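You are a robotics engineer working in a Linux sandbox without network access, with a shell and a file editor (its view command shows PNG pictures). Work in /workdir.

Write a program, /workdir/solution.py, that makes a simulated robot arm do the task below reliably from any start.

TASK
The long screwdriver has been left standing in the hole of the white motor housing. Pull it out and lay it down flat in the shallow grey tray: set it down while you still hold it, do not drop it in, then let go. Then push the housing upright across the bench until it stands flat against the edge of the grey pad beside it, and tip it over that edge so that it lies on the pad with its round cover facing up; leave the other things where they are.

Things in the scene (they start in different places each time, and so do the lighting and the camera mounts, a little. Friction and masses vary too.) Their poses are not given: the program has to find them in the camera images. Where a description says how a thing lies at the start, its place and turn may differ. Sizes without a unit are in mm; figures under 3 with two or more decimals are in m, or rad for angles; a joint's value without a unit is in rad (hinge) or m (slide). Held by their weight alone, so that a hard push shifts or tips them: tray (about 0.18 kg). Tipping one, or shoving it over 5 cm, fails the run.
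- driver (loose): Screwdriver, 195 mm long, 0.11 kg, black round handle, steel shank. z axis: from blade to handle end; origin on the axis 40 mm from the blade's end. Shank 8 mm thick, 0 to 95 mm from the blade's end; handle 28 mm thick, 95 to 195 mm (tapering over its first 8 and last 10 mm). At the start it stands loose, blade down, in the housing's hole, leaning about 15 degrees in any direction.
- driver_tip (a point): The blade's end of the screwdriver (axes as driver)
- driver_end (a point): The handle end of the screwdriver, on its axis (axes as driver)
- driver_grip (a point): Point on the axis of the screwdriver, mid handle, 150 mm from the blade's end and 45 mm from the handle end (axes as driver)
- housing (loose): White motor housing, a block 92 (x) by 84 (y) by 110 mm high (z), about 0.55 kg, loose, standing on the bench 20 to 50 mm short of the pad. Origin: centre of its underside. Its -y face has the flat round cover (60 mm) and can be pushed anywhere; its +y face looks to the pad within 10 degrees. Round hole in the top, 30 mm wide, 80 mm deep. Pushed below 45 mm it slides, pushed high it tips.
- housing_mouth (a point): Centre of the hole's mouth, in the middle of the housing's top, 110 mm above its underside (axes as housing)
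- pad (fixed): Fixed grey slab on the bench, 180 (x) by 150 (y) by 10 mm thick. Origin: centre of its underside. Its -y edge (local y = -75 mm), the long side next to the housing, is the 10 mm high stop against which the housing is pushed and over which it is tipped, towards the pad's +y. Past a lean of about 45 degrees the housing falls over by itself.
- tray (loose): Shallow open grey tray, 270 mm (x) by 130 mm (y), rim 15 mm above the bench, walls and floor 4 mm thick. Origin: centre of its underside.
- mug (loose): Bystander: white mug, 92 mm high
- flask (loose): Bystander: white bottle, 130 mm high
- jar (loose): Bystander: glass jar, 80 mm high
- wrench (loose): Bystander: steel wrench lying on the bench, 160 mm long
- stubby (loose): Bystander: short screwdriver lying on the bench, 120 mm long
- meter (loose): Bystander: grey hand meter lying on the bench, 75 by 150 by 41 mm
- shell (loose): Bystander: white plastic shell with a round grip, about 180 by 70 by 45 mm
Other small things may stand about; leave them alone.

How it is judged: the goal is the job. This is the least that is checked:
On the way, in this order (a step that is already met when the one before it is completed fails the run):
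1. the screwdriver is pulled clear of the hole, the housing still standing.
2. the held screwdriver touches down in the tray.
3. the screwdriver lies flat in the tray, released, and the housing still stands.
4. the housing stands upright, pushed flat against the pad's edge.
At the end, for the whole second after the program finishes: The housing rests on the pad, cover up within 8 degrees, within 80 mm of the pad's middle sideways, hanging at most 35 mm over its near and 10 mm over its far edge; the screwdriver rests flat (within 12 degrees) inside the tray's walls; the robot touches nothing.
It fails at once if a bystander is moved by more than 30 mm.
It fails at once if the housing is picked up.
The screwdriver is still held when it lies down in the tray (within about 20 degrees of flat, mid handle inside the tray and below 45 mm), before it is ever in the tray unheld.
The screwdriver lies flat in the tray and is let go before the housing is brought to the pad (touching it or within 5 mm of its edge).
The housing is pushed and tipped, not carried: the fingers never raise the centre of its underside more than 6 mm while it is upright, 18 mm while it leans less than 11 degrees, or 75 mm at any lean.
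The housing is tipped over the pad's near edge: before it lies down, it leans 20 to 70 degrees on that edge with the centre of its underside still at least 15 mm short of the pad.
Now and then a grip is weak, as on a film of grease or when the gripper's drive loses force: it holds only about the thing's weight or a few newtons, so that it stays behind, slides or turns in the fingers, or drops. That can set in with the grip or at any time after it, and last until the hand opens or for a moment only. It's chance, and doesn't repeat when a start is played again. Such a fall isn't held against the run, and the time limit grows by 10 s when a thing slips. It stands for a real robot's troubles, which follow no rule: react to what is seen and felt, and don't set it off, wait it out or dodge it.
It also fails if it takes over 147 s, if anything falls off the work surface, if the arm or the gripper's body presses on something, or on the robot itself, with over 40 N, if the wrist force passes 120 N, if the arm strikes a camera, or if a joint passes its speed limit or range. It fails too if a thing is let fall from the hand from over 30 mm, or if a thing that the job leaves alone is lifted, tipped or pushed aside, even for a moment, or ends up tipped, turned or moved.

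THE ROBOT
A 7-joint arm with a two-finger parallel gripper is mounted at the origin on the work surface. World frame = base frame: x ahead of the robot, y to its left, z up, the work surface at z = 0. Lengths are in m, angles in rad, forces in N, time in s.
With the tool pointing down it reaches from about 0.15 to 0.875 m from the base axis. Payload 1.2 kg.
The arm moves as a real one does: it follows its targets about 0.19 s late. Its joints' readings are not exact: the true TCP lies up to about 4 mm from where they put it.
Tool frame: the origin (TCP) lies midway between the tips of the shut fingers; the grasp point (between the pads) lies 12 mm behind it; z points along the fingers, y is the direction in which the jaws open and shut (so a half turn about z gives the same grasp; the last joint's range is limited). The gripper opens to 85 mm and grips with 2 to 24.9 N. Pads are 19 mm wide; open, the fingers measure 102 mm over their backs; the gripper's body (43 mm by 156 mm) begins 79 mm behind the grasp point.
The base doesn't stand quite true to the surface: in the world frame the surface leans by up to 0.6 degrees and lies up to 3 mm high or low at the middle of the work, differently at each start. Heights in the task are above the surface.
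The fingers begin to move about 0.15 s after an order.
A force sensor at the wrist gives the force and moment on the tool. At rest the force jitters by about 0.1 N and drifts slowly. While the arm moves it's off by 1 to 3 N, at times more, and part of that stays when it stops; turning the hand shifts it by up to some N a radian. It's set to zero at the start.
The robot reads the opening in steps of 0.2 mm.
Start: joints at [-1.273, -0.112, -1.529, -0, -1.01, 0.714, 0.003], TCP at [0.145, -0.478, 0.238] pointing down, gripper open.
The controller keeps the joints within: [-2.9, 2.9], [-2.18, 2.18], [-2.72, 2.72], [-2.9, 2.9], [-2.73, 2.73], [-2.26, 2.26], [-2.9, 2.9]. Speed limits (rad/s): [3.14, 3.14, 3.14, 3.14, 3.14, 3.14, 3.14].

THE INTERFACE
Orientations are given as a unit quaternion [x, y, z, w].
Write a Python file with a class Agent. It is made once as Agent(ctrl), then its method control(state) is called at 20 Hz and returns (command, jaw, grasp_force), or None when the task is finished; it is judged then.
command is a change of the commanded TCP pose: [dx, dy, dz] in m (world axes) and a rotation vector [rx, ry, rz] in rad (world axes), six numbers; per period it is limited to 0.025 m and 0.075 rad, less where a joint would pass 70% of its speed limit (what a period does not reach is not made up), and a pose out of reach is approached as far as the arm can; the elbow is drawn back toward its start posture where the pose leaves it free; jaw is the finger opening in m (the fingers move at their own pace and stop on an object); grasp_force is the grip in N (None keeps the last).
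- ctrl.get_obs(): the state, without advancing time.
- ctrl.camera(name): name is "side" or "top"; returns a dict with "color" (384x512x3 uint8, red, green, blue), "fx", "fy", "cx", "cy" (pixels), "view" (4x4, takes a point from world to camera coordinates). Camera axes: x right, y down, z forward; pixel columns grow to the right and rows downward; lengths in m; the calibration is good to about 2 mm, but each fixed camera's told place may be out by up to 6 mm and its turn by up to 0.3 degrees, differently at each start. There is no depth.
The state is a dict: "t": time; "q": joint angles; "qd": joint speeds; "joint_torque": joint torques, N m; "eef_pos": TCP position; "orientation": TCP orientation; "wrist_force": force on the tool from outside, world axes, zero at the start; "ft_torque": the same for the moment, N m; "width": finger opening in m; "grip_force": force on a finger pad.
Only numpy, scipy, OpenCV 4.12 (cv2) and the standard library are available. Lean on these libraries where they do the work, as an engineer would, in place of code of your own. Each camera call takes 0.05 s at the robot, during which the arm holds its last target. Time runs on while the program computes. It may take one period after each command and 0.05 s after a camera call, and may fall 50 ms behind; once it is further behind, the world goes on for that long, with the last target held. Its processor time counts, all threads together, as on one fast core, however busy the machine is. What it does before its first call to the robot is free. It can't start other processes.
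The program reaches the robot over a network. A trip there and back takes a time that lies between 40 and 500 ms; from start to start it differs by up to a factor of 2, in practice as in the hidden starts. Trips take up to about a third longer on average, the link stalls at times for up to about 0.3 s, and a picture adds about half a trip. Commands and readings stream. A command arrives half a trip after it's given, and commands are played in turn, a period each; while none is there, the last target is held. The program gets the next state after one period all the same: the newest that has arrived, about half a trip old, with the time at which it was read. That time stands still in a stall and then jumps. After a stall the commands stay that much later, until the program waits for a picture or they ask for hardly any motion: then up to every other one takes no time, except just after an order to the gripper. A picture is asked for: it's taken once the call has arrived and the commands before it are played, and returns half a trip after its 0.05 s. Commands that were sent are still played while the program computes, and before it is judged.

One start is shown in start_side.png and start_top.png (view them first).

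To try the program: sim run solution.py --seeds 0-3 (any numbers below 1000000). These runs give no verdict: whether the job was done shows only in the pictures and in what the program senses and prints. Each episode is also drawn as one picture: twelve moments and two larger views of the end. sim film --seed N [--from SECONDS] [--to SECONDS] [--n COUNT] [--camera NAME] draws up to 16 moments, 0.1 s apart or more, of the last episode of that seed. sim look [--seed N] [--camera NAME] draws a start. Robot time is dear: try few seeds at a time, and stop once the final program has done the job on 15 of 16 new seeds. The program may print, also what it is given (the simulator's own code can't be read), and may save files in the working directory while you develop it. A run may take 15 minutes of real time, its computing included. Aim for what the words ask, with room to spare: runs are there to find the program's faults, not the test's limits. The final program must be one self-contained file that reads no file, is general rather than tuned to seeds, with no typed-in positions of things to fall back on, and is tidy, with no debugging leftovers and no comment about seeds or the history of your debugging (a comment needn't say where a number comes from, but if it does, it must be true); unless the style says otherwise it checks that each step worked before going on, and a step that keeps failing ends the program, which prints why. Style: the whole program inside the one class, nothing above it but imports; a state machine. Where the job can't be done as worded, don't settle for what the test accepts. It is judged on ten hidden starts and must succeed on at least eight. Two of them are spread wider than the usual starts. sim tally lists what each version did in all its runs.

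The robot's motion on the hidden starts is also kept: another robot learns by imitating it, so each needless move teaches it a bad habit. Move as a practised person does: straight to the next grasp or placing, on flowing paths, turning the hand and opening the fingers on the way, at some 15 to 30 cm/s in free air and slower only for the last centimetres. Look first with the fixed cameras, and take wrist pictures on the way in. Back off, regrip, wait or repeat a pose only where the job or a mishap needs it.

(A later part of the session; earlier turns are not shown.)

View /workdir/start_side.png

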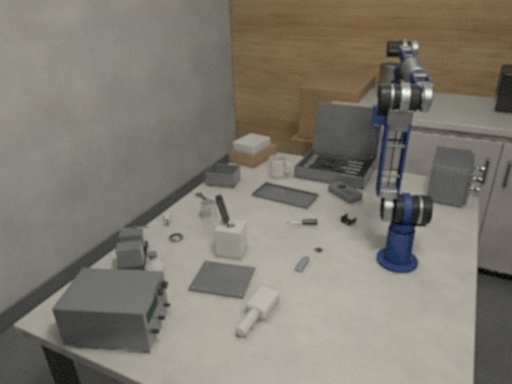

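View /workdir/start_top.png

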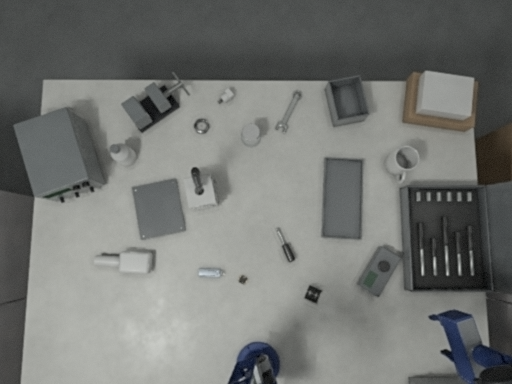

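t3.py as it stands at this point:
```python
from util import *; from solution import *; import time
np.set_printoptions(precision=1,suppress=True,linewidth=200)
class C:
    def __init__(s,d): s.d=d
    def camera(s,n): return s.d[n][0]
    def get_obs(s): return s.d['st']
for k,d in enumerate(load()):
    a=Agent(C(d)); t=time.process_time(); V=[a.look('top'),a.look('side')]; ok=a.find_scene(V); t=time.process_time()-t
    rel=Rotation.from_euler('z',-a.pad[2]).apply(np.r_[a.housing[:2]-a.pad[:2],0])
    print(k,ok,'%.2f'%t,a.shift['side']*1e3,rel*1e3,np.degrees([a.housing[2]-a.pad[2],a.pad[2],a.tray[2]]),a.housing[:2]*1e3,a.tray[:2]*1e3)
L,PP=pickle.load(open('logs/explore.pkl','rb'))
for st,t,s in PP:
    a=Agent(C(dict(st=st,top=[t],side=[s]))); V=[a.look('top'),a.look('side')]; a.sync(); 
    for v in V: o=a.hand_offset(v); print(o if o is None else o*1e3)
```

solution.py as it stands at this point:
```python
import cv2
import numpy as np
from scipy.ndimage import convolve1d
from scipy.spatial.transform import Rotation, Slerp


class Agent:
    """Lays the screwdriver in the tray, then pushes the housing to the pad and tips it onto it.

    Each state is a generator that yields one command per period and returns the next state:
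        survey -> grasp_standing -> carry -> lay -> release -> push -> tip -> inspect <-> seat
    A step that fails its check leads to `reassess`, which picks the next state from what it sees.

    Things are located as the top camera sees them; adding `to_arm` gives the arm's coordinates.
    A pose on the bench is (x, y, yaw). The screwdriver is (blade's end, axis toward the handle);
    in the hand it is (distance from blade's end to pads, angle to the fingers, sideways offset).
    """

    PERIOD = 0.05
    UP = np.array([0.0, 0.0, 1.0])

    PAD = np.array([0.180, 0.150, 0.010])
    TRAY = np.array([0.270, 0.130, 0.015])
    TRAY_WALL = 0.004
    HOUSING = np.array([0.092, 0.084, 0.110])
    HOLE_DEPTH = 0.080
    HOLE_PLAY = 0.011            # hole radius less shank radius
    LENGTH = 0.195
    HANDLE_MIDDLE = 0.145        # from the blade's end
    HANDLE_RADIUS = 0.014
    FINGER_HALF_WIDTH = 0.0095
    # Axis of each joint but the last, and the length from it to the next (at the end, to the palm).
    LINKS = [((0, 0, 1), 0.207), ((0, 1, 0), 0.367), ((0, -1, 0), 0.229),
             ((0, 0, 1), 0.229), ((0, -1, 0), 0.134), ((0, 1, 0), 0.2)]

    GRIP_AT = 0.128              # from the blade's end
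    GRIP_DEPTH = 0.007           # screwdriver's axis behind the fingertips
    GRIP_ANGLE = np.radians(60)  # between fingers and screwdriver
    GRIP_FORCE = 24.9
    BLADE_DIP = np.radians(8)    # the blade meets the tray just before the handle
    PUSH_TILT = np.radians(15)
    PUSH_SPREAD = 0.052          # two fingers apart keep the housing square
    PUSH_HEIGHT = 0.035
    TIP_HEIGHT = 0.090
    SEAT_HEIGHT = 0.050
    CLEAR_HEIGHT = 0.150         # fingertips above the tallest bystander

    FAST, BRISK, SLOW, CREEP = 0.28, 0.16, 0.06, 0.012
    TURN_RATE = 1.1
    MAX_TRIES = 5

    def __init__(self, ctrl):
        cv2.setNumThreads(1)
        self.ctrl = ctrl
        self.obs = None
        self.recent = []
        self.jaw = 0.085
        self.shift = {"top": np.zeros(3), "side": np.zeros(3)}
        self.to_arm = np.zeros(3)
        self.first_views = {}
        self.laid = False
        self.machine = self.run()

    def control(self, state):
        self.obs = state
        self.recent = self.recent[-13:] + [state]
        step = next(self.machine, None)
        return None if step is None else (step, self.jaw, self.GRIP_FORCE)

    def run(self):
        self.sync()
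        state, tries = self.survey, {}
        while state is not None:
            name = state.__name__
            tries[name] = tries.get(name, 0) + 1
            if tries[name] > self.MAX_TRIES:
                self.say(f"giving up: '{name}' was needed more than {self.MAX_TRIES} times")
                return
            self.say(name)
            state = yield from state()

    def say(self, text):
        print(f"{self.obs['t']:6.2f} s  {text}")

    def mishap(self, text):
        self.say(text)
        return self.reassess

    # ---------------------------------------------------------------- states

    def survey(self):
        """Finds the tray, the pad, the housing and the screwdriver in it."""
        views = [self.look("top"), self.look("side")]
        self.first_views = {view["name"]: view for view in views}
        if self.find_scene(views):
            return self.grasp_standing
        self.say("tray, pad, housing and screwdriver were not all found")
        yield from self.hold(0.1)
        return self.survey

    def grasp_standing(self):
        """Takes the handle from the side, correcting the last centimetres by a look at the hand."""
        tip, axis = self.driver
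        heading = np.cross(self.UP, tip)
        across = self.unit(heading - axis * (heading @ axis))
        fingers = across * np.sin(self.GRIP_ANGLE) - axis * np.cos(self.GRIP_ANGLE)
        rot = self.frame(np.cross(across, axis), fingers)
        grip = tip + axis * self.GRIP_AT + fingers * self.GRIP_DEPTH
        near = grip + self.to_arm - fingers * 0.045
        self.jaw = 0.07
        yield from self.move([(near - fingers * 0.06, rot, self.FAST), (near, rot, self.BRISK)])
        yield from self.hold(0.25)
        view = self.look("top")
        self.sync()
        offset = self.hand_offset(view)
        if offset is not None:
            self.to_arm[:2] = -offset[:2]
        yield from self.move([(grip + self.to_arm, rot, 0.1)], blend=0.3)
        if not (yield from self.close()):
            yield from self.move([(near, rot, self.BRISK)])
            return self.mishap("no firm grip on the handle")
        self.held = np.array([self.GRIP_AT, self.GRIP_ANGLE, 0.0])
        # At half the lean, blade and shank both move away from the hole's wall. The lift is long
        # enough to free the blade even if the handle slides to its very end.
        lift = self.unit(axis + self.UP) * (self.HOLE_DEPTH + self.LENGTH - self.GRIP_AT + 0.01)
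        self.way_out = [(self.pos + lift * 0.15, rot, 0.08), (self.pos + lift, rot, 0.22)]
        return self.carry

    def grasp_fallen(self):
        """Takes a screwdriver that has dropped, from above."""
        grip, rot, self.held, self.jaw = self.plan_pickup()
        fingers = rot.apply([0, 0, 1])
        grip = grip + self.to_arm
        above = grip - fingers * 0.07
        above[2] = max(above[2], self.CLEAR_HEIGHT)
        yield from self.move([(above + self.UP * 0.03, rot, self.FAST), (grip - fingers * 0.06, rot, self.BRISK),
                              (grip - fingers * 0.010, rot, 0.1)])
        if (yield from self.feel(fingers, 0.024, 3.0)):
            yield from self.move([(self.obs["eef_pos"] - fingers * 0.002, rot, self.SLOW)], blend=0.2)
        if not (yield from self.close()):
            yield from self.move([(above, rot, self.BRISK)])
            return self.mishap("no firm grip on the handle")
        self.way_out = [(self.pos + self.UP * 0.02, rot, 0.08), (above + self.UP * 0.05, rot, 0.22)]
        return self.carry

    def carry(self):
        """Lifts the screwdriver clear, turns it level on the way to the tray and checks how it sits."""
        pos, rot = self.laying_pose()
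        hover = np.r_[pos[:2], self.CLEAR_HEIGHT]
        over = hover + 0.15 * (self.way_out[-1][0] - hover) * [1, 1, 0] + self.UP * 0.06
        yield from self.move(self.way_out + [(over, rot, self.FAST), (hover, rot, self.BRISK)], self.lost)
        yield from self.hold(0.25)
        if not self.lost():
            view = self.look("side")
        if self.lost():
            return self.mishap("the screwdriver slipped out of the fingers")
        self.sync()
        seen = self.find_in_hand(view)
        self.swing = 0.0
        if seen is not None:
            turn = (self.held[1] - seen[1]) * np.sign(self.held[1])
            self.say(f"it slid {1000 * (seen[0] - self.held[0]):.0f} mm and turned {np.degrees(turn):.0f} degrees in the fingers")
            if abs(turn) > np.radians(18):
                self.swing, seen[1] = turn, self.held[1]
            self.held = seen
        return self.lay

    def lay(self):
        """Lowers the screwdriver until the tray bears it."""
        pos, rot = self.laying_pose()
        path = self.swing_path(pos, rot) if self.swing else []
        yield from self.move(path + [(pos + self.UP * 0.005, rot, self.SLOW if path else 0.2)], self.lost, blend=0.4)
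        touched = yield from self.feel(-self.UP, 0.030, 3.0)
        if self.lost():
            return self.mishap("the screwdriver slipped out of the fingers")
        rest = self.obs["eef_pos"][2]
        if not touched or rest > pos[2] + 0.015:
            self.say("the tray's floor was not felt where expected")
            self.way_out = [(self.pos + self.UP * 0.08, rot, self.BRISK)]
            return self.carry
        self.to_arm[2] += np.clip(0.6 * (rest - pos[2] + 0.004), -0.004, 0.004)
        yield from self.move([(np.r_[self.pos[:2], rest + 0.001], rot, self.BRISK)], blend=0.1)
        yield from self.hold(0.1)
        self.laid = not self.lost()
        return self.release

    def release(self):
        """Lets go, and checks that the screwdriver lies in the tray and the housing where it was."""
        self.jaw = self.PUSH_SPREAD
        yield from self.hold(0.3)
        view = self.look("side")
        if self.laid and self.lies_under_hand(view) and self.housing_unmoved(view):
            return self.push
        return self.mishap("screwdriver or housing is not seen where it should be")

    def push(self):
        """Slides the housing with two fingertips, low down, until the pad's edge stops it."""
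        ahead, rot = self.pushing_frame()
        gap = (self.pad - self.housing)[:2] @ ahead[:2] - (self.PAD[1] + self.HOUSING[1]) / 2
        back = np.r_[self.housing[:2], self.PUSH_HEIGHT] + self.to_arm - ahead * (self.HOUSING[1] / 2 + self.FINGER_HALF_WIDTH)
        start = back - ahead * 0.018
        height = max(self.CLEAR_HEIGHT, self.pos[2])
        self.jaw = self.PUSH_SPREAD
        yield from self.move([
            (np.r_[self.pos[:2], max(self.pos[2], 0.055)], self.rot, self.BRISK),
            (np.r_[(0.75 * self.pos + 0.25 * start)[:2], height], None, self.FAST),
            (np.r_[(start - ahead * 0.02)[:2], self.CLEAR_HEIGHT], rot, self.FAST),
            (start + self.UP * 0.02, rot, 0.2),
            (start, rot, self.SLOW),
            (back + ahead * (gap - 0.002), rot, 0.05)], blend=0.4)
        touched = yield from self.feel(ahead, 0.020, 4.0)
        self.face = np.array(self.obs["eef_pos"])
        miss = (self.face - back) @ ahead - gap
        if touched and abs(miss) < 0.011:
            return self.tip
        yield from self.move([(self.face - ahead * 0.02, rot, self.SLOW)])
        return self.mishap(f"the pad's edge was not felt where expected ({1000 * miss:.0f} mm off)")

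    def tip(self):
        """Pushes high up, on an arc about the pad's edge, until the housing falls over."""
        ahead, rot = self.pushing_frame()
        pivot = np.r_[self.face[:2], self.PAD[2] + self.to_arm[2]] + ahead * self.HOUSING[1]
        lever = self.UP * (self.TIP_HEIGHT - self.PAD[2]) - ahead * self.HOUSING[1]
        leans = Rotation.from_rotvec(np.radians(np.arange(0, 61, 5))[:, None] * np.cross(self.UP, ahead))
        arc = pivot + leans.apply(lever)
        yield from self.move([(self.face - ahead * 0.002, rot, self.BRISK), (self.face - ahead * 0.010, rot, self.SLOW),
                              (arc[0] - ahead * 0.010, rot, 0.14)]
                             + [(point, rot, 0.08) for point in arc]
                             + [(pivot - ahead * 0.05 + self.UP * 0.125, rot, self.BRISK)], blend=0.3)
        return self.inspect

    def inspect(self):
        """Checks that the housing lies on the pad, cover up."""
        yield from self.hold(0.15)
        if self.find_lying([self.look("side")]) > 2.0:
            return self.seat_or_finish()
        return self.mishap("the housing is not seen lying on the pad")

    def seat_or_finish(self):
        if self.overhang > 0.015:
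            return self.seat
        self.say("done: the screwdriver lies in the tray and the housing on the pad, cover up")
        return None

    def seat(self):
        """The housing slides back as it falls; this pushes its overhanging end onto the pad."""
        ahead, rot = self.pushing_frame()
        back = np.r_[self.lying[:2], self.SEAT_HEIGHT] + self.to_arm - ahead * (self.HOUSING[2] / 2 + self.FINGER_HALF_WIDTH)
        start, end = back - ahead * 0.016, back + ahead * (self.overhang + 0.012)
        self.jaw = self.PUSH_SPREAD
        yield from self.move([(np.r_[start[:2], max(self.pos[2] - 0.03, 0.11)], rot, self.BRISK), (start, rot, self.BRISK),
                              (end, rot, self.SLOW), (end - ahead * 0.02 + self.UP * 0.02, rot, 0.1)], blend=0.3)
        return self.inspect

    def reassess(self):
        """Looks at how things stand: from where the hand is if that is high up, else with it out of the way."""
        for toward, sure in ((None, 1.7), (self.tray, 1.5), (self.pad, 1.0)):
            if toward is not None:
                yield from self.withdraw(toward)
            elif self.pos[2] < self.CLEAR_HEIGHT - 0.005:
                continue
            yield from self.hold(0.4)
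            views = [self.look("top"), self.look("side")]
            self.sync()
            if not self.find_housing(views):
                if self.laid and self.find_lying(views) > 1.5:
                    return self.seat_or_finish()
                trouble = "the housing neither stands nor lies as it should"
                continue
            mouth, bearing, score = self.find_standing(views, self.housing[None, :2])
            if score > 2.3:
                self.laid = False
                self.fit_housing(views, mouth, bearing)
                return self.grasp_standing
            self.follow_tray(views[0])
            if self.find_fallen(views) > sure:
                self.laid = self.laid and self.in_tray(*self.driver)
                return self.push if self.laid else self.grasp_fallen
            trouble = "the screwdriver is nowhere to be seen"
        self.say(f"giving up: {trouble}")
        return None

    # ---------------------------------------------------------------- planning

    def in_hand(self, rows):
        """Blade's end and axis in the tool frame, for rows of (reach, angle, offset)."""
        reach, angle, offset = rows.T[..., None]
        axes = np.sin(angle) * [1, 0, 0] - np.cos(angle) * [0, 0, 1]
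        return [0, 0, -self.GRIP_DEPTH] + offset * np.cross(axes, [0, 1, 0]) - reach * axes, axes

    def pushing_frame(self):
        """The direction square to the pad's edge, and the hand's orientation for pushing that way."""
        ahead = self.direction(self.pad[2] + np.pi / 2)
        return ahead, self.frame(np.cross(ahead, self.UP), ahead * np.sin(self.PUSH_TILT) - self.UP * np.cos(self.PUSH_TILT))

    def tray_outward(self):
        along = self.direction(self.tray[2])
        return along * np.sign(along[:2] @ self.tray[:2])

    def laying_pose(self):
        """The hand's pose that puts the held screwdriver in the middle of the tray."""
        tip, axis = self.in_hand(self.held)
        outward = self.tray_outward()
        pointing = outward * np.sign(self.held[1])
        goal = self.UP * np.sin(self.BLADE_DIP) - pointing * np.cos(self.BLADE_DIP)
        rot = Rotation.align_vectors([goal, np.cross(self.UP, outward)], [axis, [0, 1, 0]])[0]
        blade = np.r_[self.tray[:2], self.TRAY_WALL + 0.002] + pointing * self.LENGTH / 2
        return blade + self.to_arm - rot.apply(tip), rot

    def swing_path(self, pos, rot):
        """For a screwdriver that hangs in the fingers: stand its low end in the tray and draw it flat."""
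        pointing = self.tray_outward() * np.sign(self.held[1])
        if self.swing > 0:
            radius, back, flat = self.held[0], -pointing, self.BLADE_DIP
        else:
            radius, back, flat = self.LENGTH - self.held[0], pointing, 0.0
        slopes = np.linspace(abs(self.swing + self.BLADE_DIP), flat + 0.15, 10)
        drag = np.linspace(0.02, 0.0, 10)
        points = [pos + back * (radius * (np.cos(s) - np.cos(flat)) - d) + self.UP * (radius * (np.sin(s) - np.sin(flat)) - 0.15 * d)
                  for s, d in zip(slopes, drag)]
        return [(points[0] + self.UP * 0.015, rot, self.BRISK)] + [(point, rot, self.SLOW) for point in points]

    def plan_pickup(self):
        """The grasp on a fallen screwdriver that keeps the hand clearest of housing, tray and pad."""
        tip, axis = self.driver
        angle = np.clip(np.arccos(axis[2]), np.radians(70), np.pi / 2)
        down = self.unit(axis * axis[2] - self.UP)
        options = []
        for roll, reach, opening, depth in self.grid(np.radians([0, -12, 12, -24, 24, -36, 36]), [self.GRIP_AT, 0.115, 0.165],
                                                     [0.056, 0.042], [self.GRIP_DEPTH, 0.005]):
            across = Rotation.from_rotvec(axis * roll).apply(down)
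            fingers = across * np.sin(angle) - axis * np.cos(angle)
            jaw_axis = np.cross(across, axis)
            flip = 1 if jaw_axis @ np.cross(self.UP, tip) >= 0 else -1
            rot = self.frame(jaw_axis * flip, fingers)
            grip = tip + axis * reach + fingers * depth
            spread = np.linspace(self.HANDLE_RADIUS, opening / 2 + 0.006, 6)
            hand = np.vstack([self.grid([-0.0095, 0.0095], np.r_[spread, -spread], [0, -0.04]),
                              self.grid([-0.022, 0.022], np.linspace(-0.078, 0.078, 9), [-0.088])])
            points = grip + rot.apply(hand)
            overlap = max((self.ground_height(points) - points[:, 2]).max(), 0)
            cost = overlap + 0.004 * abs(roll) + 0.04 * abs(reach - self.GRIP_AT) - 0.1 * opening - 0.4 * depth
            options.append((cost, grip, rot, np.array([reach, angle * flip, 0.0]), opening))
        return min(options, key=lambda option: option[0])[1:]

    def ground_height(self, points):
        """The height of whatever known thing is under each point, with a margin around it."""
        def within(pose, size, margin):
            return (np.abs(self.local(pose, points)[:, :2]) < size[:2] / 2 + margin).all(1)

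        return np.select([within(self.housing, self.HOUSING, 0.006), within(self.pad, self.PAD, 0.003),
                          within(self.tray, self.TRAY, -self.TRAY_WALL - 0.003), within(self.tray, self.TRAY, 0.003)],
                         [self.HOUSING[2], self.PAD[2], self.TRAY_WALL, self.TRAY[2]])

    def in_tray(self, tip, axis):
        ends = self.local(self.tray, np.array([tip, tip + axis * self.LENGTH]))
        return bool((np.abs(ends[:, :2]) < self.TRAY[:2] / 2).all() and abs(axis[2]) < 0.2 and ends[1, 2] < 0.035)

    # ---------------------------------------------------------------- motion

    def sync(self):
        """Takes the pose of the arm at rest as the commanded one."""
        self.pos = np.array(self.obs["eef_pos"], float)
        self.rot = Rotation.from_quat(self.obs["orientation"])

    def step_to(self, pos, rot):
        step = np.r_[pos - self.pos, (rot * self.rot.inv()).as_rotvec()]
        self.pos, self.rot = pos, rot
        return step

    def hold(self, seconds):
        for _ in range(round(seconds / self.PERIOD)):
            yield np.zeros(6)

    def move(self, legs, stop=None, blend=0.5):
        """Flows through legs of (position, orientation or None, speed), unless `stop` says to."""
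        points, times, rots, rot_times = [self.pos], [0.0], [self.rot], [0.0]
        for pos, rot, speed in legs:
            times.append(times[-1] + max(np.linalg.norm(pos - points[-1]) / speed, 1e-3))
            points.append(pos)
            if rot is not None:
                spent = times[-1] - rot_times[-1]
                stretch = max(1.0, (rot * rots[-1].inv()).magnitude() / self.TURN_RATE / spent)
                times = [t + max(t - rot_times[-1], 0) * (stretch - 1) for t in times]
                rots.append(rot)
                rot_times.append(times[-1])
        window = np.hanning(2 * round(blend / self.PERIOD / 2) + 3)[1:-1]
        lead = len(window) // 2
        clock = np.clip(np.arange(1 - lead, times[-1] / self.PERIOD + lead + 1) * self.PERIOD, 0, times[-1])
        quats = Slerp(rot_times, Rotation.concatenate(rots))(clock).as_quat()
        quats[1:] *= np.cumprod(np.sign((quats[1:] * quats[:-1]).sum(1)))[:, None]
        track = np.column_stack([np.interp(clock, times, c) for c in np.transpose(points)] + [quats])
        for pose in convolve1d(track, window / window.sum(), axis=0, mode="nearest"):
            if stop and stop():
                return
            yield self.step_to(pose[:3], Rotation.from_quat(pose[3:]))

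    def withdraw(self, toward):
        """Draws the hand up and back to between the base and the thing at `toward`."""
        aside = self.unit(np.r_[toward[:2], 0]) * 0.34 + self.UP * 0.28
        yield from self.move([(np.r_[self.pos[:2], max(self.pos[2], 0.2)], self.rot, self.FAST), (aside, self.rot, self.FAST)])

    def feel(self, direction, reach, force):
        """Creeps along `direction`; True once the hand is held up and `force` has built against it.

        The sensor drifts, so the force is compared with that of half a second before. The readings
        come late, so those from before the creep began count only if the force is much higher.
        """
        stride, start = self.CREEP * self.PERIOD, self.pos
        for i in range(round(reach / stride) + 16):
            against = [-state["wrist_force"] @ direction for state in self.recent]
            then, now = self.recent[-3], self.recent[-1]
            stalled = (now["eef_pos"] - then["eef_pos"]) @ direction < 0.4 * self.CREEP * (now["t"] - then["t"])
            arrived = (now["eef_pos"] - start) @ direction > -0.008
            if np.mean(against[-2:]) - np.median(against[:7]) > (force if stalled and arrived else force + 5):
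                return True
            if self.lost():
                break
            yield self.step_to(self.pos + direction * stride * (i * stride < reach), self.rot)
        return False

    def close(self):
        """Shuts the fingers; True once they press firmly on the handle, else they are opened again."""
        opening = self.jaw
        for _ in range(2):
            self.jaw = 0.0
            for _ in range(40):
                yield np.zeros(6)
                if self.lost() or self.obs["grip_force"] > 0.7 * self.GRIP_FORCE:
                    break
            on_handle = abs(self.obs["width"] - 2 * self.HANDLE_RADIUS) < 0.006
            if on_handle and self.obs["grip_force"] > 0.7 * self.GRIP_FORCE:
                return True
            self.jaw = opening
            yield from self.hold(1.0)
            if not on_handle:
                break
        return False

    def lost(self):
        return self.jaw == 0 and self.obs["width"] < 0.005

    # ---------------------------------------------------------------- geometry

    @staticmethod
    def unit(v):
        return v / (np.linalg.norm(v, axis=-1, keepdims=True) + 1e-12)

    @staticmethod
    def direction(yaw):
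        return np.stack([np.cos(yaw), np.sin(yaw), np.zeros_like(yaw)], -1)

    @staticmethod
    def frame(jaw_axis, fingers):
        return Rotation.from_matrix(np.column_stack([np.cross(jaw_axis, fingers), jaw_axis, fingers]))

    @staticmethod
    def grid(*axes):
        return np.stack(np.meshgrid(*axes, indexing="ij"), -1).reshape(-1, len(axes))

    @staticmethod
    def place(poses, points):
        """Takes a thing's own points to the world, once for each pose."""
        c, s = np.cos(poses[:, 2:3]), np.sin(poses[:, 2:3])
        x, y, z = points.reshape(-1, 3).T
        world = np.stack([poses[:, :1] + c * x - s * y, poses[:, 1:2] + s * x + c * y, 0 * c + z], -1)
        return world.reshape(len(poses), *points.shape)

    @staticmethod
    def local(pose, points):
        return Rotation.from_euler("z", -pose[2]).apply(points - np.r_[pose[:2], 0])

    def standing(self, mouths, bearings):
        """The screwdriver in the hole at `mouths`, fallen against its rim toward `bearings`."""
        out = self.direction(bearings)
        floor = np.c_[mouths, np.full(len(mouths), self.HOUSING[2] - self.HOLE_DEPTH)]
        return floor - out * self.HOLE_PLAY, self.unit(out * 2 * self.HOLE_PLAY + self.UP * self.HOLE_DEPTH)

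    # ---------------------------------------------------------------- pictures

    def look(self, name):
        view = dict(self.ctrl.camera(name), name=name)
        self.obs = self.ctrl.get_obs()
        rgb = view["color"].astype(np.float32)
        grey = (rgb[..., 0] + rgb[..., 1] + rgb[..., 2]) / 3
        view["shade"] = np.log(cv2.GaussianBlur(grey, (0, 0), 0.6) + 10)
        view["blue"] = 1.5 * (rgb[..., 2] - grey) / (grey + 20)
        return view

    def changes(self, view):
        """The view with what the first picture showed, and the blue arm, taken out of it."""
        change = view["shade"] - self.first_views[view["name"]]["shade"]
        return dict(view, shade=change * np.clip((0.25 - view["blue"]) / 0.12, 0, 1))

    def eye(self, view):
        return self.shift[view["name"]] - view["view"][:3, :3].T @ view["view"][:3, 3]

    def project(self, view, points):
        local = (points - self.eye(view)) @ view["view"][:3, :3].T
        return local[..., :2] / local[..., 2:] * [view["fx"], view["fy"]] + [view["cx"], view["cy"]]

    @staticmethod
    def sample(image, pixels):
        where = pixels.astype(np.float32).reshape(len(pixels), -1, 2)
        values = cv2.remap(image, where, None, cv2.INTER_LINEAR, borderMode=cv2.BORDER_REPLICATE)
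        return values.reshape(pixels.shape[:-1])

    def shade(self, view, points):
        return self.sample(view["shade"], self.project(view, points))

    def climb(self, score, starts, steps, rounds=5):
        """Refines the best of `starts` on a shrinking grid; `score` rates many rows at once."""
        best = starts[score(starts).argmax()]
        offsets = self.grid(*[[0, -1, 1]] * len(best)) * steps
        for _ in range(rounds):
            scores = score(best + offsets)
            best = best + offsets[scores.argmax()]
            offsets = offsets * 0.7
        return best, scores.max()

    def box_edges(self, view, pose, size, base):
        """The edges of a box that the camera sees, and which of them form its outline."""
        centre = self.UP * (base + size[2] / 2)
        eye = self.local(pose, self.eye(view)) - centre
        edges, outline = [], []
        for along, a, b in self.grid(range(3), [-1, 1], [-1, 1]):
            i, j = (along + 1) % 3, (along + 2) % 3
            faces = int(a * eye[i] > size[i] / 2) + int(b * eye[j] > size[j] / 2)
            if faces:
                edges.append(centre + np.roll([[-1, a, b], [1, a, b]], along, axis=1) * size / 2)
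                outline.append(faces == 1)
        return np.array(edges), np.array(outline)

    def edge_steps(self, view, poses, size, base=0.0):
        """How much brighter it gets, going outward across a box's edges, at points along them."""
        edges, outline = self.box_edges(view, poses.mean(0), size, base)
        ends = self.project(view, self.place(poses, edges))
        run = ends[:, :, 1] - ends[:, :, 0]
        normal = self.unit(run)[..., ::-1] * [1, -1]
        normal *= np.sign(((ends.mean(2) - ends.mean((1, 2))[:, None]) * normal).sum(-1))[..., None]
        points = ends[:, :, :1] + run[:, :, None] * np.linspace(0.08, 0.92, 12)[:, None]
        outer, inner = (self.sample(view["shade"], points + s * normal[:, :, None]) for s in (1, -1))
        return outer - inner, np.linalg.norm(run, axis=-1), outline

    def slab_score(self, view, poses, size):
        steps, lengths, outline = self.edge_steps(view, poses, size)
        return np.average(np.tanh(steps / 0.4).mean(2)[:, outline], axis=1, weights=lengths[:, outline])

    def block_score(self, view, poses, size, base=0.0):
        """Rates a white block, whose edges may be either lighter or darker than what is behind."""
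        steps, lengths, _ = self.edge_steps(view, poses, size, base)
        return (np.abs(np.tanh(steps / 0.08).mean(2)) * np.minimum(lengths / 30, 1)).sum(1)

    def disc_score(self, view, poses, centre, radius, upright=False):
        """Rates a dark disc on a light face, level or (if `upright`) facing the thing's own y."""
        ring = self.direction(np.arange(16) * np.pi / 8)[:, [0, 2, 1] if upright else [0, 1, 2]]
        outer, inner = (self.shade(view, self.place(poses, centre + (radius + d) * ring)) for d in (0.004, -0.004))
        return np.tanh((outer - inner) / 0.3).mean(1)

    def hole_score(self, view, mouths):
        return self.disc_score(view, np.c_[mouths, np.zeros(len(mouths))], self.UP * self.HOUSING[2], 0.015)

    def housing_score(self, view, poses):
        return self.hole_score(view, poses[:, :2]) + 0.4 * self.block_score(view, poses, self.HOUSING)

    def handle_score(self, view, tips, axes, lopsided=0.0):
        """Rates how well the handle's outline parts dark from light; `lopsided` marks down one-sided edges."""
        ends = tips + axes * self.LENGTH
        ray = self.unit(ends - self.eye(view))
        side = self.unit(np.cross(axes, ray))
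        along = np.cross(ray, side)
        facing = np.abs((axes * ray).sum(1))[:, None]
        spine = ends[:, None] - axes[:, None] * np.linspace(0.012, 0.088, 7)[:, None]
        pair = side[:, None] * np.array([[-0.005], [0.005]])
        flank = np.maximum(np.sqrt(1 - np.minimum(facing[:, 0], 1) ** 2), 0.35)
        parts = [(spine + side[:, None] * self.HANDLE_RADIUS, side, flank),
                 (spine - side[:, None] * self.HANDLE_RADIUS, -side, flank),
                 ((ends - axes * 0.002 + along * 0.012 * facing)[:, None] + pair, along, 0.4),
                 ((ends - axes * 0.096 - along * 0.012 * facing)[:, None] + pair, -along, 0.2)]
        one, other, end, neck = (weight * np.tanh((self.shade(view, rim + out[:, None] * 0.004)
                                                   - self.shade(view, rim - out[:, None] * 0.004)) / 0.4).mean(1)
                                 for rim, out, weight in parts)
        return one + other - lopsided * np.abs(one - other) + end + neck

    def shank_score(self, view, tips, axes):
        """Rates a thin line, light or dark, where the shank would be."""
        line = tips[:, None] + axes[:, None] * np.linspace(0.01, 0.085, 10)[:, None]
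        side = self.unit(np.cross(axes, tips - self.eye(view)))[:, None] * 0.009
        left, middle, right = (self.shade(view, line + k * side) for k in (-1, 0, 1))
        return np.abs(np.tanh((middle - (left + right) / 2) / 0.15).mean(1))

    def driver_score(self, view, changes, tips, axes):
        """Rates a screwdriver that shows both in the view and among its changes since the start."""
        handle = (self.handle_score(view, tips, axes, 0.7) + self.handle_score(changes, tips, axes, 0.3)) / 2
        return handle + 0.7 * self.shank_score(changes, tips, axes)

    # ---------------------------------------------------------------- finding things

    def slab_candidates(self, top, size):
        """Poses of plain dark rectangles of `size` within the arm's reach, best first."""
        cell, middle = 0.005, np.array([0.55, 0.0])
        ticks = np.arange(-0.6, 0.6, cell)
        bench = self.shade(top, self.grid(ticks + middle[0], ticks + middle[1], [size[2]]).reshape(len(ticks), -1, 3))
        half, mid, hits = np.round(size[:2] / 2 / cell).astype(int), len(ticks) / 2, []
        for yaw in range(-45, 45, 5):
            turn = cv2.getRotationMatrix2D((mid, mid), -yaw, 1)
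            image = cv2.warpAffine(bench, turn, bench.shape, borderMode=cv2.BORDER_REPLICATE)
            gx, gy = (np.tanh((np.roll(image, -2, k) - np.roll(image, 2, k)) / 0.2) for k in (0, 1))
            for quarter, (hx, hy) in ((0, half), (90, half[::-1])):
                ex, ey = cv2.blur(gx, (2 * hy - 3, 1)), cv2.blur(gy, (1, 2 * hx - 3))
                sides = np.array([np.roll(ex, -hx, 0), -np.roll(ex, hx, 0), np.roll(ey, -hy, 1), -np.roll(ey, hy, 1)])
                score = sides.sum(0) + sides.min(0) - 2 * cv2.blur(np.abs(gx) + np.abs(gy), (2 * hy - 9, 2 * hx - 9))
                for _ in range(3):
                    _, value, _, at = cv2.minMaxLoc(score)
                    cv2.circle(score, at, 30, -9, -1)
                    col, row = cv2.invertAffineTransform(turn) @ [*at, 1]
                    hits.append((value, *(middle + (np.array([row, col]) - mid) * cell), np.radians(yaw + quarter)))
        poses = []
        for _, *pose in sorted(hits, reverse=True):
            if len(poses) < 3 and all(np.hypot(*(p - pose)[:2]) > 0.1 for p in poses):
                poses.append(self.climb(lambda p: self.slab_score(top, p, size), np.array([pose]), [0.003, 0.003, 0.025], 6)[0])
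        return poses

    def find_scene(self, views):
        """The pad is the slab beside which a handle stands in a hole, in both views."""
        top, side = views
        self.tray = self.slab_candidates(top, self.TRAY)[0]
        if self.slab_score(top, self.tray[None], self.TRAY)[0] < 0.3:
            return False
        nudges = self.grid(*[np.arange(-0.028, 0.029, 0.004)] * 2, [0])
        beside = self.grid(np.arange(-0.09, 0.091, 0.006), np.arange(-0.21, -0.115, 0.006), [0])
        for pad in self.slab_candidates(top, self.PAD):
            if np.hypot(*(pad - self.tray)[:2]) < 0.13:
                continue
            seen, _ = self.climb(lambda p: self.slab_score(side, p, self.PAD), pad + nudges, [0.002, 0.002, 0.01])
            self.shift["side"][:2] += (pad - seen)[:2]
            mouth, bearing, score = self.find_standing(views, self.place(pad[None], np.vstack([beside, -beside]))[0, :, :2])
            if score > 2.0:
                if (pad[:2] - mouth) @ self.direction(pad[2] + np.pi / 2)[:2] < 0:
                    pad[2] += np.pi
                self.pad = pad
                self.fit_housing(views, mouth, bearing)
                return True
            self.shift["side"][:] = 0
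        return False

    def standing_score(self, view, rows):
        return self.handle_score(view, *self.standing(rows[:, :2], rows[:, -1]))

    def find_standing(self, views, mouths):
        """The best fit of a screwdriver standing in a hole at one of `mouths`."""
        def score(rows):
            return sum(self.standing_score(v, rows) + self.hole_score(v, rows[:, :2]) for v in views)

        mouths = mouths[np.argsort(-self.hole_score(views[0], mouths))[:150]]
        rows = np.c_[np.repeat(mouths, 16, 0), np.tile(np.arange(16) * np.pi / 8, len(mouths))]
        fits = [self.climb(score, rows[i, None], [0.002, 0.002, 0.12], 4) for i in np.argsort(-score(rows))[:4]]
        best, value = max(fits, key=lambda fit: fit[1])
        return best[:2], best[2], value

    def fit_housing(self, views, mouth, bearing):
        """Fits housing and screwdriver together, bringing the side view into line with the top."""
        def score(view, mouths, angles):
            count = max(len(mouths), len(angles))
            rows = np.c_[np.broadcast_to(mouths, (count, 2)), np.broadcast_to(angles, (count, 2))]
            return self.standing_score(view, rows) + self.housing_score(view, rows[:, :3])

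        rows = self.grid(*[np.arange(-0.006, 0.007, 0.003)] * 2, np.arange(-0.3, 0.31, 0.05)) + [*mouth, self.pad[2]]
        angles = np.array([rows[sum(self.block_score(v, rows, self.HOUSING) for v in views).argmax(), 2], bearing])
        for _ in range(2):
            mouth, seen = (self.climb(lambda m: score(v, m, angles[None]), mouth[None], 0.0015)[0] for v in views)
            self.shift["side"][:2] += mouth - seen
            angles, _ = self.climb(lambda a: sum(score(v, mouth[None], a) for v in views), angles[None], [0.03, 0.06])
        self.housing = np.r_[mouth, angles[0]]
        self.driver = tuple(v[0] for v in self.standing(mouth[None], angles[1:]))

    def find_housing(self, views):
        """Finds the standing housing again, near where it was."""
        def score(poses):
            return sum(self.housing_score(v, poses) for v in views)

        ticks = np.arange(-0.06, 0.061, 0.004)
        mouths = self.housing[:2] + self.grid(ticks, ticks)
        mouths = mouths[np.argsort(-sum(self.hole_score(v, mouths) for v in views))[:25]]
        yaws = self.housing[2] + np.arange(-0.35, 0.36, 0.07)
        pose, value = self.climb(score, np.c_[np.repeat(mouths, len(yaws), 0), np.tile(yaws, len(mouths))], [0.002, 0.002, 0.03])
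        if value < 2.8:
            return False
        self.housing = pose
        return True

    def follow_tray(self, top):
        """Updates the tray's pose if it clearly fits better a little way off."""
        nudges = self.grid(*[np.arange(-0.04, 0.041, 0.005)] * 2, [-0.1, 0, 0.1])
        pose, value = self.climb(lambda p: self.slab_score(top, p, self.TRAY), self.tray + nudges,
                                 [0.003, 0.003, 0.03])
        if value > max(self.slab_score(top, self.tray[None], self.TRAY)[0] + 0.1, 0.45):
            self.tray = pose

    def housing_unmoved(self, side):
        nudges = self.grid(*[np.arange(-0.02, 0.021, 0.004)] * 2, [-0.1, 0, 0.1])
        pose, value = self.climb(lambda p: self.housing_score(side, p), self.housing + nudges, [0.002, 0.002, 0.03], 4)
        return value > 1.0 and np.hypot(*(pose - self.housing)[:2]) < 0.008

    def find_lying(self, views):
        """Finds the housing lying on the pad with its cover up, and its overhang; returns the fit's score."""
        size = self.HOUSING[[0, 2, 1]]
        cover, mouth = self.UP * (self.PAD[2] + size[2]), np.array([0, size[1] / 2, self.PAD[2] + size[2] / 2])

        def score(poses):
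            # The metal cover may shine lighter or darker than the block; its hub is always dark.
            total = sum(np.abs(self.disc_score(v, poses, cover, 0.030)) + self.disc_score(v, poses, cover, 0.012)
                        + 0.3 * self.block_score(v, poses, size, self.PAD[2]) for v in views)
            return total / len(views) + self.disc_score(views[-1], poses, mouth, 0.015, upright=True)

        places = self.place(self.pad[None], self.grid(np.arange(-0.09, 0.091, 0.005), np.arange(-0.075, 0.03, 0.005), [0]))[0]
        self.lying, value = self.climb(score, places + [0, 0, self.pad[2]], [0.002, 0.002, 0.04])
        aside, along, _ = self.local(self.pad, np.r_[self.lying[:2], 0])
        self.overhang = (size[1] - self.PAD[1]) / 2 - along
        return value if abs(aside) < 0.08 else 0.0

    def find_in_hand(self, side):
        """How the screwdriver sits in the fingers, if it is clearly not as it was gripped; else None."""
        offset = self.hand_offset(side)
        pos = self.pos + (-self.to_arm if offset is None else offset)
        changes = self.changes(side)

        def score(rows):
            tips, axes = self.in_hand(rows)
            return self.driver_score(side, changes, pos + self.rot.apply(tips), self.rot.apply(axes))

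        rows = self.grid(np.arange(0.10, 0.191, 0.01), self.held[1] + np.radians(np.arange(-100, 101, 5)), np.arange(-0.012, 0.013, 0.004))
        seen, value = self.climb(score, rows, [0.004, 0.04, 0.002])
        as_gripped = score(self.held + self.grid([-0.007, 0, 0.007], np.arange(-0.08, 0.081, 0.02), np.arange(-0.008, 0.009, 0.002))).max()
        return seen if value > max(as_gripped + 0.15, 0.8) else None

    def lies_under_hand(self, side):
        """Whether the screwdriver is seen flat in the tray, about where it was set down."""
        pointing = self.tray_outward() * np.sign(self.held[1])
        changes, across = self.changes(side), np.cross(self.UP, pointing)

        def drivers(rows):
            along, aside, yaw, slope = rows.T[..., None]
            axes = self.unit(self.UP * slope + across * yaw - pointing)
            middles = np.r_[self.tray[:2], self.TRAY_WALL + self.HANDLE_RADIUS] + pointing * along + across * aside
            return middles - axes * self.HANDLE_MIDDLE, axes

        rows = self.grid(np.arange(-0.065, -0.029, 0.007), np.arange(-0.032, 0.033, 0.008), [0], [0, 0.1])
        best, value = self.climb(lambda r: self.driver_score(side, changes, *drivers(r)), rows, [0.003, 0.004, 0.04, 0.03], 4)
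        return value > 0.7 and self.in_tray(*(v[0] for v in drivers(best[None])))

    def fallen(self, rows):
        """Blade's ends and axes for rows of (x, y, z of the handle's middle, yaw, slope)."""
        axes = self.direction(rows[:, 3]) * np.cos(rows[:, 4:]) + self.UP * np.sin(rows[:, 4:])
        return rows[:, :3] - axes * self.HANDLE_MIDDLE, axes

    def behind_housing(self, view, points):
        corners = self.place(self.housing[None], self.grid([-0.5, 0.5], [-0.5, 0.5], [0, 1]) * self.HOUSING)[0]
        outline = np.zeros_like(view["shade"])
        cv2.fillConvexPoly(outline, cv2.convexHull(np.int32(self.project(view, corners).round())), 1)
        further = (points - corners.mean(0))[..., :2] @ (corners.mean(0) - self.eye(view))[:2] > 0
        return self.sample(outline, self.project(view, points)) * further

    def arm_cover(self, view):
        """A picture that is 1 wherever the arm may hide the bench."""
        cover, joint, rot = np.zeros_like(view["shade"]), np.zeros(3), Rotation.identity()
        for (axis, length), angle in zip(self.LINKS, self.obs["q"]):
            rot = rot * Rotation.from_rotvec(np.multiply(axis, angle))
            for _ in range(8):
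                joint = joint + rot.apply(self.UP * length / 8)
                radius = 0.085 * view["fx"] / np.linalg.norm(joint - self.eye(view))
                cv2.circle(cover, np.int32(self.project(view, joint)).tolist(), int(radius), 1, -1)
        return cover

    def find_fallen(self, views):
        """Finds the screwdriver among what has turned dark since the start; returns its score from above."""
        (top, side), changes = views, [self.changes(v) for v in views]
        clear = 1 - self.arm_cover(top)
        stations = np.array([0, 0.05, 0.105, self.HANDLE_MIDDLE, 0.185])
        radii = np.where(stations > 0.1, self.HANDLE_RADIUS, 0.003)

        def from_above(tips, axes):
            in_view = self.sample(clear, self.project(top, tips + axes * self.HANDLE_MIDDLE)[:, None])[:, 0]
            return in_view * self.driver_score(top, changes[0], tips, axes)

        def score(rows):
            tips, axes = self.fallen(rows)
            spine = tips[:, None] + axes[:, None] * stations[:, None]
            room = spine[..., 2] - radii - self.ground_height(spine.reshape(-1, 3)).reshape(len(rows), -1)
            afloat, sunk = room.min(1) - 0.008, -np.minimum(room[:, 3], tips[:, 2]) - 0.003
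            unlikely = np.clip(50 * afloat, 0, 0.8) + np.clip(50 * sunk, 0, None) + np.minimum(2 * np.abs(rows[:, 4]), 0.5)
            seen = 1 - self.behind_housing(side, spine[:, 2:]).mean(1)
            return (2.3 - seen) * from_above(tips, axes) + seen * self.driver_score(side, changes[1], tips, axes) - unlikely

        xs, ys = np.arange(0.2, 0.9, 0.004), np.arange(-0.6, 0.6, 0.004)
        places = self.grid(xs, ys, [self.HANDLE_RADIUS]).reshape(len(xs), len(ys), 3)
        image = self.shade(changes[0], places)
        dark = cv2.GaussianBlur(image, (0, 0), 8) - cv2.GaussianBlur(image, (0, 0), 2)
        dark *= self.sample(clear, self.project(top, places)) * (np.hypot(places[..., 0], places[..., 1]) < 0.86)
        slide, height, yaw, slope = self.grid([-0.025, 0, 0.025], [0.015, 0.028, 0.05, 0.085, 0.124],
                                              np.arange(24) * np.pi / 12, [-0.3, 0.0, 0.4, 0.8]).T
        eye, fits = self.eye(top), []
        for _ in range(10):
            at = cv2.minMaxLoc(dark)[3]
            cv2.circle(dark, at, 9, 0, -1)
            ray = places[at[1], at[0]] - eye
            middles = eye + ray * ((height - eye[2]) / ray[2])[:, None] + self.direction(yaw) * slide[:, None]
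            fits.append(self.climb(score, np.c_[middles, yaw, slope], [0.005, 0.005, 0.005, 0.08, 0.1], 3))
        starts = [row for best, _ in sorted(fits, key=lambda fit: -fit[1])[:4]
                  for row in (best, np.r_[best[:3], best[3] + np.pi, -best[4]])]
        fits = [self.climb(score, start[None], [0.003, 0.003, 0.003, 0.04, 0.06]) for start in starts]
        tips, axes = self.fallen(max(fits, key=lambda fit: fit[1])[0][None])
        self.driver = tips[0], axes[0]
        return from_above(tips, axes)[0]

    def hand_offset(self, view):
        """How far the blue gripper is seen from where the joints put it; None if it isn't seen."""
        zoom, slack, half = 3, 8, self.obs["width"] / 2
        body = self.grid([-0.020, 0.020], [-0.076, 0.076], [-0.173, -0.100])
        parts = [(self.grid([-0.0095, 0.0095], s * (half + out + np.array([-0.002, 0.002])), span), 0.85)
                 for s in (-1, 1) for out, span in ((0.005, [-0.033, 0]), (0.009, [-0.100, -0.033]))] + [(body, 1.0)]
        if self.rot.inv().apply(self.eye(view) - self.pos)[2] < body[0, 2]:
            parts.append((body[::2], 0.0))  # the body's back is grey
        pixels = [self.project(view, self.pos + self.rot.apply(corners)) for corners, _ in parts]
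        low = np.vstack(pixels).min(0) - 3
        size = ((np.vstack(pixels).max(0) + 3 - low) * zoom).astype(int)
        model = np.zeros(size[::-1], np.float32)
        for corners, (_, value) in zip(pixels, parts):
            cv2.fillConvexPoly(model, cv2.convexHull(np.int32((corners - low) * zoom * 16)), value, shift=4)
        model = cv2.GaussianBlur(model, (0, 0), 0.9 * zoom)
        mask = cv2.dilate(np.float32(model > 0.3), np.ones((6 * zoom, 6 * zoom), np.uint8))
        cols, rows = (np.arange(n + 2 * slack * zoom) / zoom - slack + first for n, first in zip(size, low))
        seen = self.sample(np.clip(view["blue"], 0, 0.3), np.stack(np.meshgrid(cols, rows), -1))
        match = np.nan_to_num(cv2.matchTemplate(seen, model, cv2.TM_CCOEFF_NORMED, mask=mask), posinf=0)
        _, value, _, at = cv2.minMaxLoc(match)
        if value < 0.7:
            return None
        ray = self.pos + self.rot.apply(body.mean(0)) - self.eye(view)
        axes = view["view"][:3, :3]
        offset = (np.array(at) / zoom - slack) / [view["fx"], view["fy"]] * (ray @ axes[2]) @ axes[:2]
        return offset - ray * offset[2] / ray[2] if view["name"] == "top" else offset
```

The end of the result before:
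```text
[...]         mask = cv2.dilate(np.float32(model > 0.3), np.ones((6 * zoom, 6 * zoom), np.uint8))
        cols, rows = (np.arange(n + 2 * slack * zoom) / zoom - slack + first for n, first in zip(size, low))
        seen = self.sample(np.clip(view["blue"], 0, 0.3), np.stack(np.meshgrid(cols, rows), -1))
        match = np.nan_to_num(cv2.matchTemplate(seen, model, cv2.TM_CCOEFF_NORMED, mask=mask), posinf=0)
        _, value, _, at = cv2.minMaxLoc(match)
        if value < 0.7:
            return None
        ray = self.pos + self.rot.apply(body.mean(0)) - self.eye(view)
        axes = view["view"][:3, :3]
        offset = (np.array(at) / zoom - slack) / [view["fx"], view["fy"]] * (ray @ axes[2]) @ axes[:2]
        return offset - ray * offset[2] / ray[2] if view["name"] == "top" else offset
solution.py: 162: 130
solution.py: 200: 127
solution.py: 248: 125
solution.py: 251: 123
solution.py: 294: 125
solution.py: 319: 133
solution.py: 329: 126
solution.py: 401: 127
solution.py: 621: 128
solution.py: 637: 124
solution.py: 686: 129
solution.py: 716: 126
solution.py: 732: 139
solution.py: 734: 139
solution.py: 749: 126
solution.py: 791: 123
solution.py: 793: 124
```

```bash
cd /workdir; python3 - <<'E'
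s=open('solution.py').read()
def rep(a,b,n=1):
    global s
    assert s.count(a)==n,(a,s.count(a)); s=s.replace(a,b)
rep('''        self.first_views = {}
        self.laid = False
''','''        self.first_views = {}
        self.pos = self.rot = None                     # the commanded pose
        self.tray = self.pad = self.housing = self.driver = None
        self.held = None                               # the screwdriver in the hand
        self.swing = 0.0                               # how far it hangs blade down, if it does
        self.way_out = []                              # the legs that lift it clear
        self.laid = False                              # it was set down in the tray while held
        self.face = None                               # where the fingers met the stopped housing
        self.lying = self.overhang = None              # the housing once it is tipped
''')
rep('''        self.shift = {"top": np.zeros(3), "side": np.zeros(3)}
''','''        self.shift = {"top": np.zeros(3), "side": np.zeros(3)}  # corrections of the cameras' places
''')
rep('''            self.say(f"it slid {1000 * (seen[0] - self.held[0]):.0f} mm and turned {np.degrees(turn):.0f} degrees in the fingers")
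''','''            self.say(f"in the fingers it slid {1000 * (seen[0] - self.held[0]):.0f} mm "
                     f"and turned {np.degrees(turn):.0f} degrees")
''')
rep('''        back = np.r_[self.housing[:2], self.PUSH_HEIGHT] + self.to_arm - ahead * (self.HOUSING[1] / 2 + self.FINGER_HALF_WIDTH)
''','''        back = self.touching(self.housing, self.HOUSING[1], self.PUSH_HEIGHT)
''')
rep('''        back = np.r_[self.lying[:2], self.SEAT_HEIGHT] + self.to_arm - ahead * (self.HOUSING[2] / 2 + self.FINGER_HALF_WIDTH)
''','''        back = self.touching(self.lying, self.HOUSING[2], self.SEAT_HEIGHT)
''')
rep('''        if touched and abs(miss) < 0.011:
''','''        if touched and (abs(miss) < 0.011 or gap < 0.005):
''')
rep('''        yield from self.move([(np.r_[start[:2], max(self.pos[2] - 0.03, 0.11)], rot, self.BRISK), (start, rot, self.BRISK),
                              (end, rot, self.SLOW), (end - ahead * 0.02 + self.UP * 0.02, rot, 0.1)], blend=0.3)
''','''        yield from self.move([
            (np.r_[start[:2], np.clip(self.pos[2] - 0.025, self.SEAT_HEIGHT, self.CLEAR_HEIGHT)], rot, self.BRISK),
            (start, rot, self.BRISK),
            (end, rot, self.SLOW),
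            (end - ahead * 0.02 + self.UP * 0.02, rot, 0.1)], blend=0.3)
''')
rep('''        return ahead, self.frame(np.cross(ahead, self.UP), ahead * np.sin(self.PUSH_TILT) - self.UP * np.cos(self.PUSH_TILT))
''','''        fingers = ahead * np.sin(self.PUSH_TILT) - self.UP * np.cos(self.PUSH_TILT)
        return ahead, self.frame(np.cross(ahead, self.UP), fingers)

    def touching(self, pose, depth, height):
        """The hand's position with its fingertips on the back of a block at `pose`."""
        ahead, _ = self.pushing_frame()
        return np.r_[pose[:2], height] + self.to_arm - ahead * (depth / 2 + self.FINGER_HALF_WIDTH)
''')
rep('''        points = [pos + back * (radius * (np.cos(s) - np.cos(flat)) - d) + self.UP * (radius * (np.sin(s) - np.sin(flat)) - 0.15 * d)
                  for s, d in zip(slopes, drag)]
''','''        points = (pos + np.outer(radius * (np.cos(slopes) - np.cos(flat)) - drag, back)
                  + np.outer(radius * (np.sin(slopes) - np.sin(flat)) - 0.15 * drag, self.UP))
''')
rep('''        for roll, reach, opening, depth in self.grid(np.radians([0, -12, 12, -24, 24, -36, 36]), [self.GRIP_AT, 0.115, 0.165],
                                                     [0.056, 0.042], [self.GRIP_DEPTH, 0.005]):
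''','''        rolls = np.radians(np.arange(-36, 37, 12))
        for roll, reach, opening in self.grid(rolls, [self.GRIP_AT, 0.115, 0.165], [0.056, 0.042]):
''')
rep("axis * reach + fingers * depth","axis * reach + fingers * self.GRIP_DEPTH")
rep(" - 0.1 * opening - 0.4 * depth"," - 0.1 * opening")
rep('''        yield from self.move([(np.r_[self.pos[:2], max(self.pos[2], 0.2)], self.rot, self.FAST), (aside, self.rot, self.FAST)])
''','''        raised = np.r_[self.pos[:2], max(self.pos[2], 0.2)]
        yield from self.move([(raised, self.rot, self.FAST), (aside, self.rot, self.FAST)])
''')
rep('''                poses.append(self.climb(lambda p: self.slab_score(top, p, size), np.array([pose]), [0.003, 0.003, 0.025], 6)[0])
''','''                fit, _ = self.climb(lambda p: self.slab_score(top, p, size), np.array([pose]), [0.003, 0.003, 0.025], 6)
                poses.append(fit)
''')
rep('''            mouth, bearing, score = self.find_standing(views, self.place(pad[None], np.vstack([beside, -beside]))[0, :, :2])
''','''            mouths = self.place(pad[None], np.vstack([beside, -beside]))[0, :, :2]
            mouth, bearing, score = self.find_standing(views, mouths)
''')
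rep('''        pose, value = self.climb(score, np.c_[np.repeat(mouths, len(yaws), 0), np.tile(yaws, len(mouths))], [0.002, 0.002, 0.03])
''','''        poses = np.c_[np.repeat(mouths, len(yaws), 0), np.tile(yaws, len(mouths))]
        pose, value = self.climb(score, poses, [0.002, 0.002, 0.03])
''')
rep('''        places = self.place(self.pad[None], self.grid(np.arange(-0.09, 0.091, 0.005), np.arange(-0.075, 0.03, 0.005), [0]))[0]
        self.lying, value = self.climb(score, places + [0, 0, self.pad[2]], [0.002, 0.002, 0.04])
''','''        on_pad = self.grid(np.arange(-0.09, 0.091, 0.005), np.arange(-0.075, 0.03, 0.005), [0])
        poses = self.place(self.pad[None], on_pad)[0] + [0, 0, self.pad[2]]
        self.lying, value = self.climb(score, poses, [0.002, 0.002, 0.04])
''')
rep('''        rows = self.grid(np.arange(0.10, 0.191, 0.01), self.held[1] + np.radians(np.arange(-100, 101, 5)), np.arange(-0.012, 0.013, 0.004))
''','''        angles = self.held[1] + np.radians(np.arange(-100, 101, 5))
        rows = self.grid(np.arange(0.10, 0.191, 0.01), angles, np.arange(-0.012, 0.013, 0.004))
''')
rep('''        as_gripped = score(self.held + self.grid([-0.007, 0, 0.007], np.arange(-0.08, 0.081, 0.02), np.arange(-0.008, 0.009, 0.002))).max()
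''','''        nudges = self.grid([-0.007, 0, 0.007], np.arange(-0.08, 0.081, 0.02), np.arange(-0.008, 0.009, 0.002))
        as_gripped = score(self.held + nudges).max()
''')
rep('''        best, value = self.climb(lambda r: self.driver_score(side, changes, *drivers(r)), rows, [0.003, 0.004, 0.04, 0.03], 4)
''','''        tips, axes = drivers(rows)
        if self.behind_housing(side, (tips + axes * self.HANDLE_MIDDLE)[:, None]).mean() > 0.4:
            self.say("the housing hides the handle; going by the touch")
            return True
        best, value = self.climb(lambda r: self.driver_score(side, changes, *drivers(r)), rows,
                                 [0.003, 0.004, 0.04, 0.03], 4)
''')
rep('''            unlikely = np.clip(50 * afloat, 0, 0.8) + np.clip(50 * sunk, 0, None) + np.minimum(2 * np.abs(rows[:, 4]), 0.5)
''','''            steep = np.abs(rows[:, 4])
            unlikely = np.clip(50 * afloat, 0, 0.8) + np.maximum(50 * sunk, 0) + np.minimum(2 * steep, 0.5)
''')
rep('''            return (2.3 - seen) * from_above(tips, axes) + seen * self.driver_score(side, changes[1], tips, axes) - unlikely
''','''            from_side = self.driver_score(side, changes[1], tips, axes)
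            return (2.3 - seen) * from_above(tips, axes) + seen * from_side - unlikely
''')
rep('''        self.say("done: the screwdriver lies in the tray and the housing on the pad, cover up")
''','''        self.say(f"done: the housing lies on the pad, cover up, overhanging by {max(1000 * self.overhang, 0):.0f} mm")
''')
rep('''        if offset is not None:
            self.to_arm[:2] = -offset[:2]
''','''        if offset is None:
            self.say("the hand is not seen; going by the cameras' calibration")
        else:
            self.to_arm[:2] = -offset[:2]
''')
open('solution.py','w').write(s)
E
awk 'length>120{print FNR": "$0}' solution.py; python3 t3.py 2>&1 | head -24 | cut -c1-60 | grep -c True; sim run solution.py --seeds 100-107 | grep -v "printed\| s  survey$\| s  grasp_standing$\| s  carry$\| s  lay$\| s  release$\| s  push$\| s  tip$\| s  inspect$\| s  seat$"
```

```text
24
seed 100: ran (30.88 s, 0.17 s of it while the program computed)
  peaks (forces smoothed over 0.04 s; joint_speed as a share of its limit): {'wrist_N': 15.26, 'joint_speed': 0.46}
     29.33 s  done: the housing lies on the pad, cover up, overhanging by 4 mm
seed 101: ran (29.61 s, 0.16 s of it while the program computed)
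  peaks (forces smoothed over 0.04 s; joint_speed as a share of its limit): {'wrist_N': 14.36, 'joint_speed': 0.43}
     28.08 s  done: the housing lies on the pad, cover up, overhanging by 0 mm
seed 102: ran (30.92 s, 0.18 s of it while the program computed)
  peaks (forces smoothed over 0.04 s; joint_speed as a share of its limit): {'wrist_N': 15.3, 'joint_speed': 0.49}
     29.37 s  done: the housing lies on the pad, cover up, overhanging by 1 mm
seed 103: ran (30.72 s, 0.13 s of it while the program computed)
  peaks (forces smoothed over 0.04 s; joint_speed as a share of its limit): {'wrist_N': 14.61, 'joint_speed': 0.52}
     29.18 s  done: the housing lies on the pad, cover up, overhanging by 0 mm
seed 104: ran (31.43 s, 0.21 s of it while the program computed)
  peaks (forces smoothed over 0.04 s; joint_speed as a share of its limit): {'wrist_N': 13.26, 'joint_speed': 0.44}
     29.88 s  done: the housing lies on the pad, cover up, overhanging by 0 mm
seed 105: ran (27.76 s, 0.27 s of it while the program computed)
  peaks (forces smoothed over 0.04 s; joint_speed as a share of its limit): {'wrist_N': 12.81, 'joint_speed': 0.45}
     26.26 s  done: the housing lies on the pad, cover up, overhanging by 0 mm
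seed 106: ran (30.22 s, 0.13 s of it while the program computed)
  peaks (forces smoothed over 0.04 s; joint_speed as a share of its limit): {'wrist_N': 14.02, 'joint_speed': 0.47}
     28.73 s  done: the housing lies on the pad, cover up, overhanging by 0 mm
seed 107: ran (29.52 s, 0.39 s of it while the program computed)
  peaks (forces smoothed over 0.04 s; joint_speed as a share of its limit): {'wrist_N': 13.6, 'joint_speed': 0.37}
     27.97 s  done: the housing lies on the pad, cover up, overhanging by 0 mm
seed 100 drawn, picture: /workdir/pics/film_62_100.png
seed 101 drawn, picture: /workdir/pics/film_62_101.png
seed 102 drawn, picture: /workdir/pics/film_62_102.png
seed 103 drawn, picture: /workdir/pics/film_62_103.png
seed 104 drawn, picture: /workdir/pics/film_62_104.png
seed 105 drawn, picture: /workdir/pics/film_62_105.png
seed 106 drawn, picture: /workdir/pics/film_62_106.png
seed 107 drawn, picture: /workdir/pics/film_62_107.png
8 run
```

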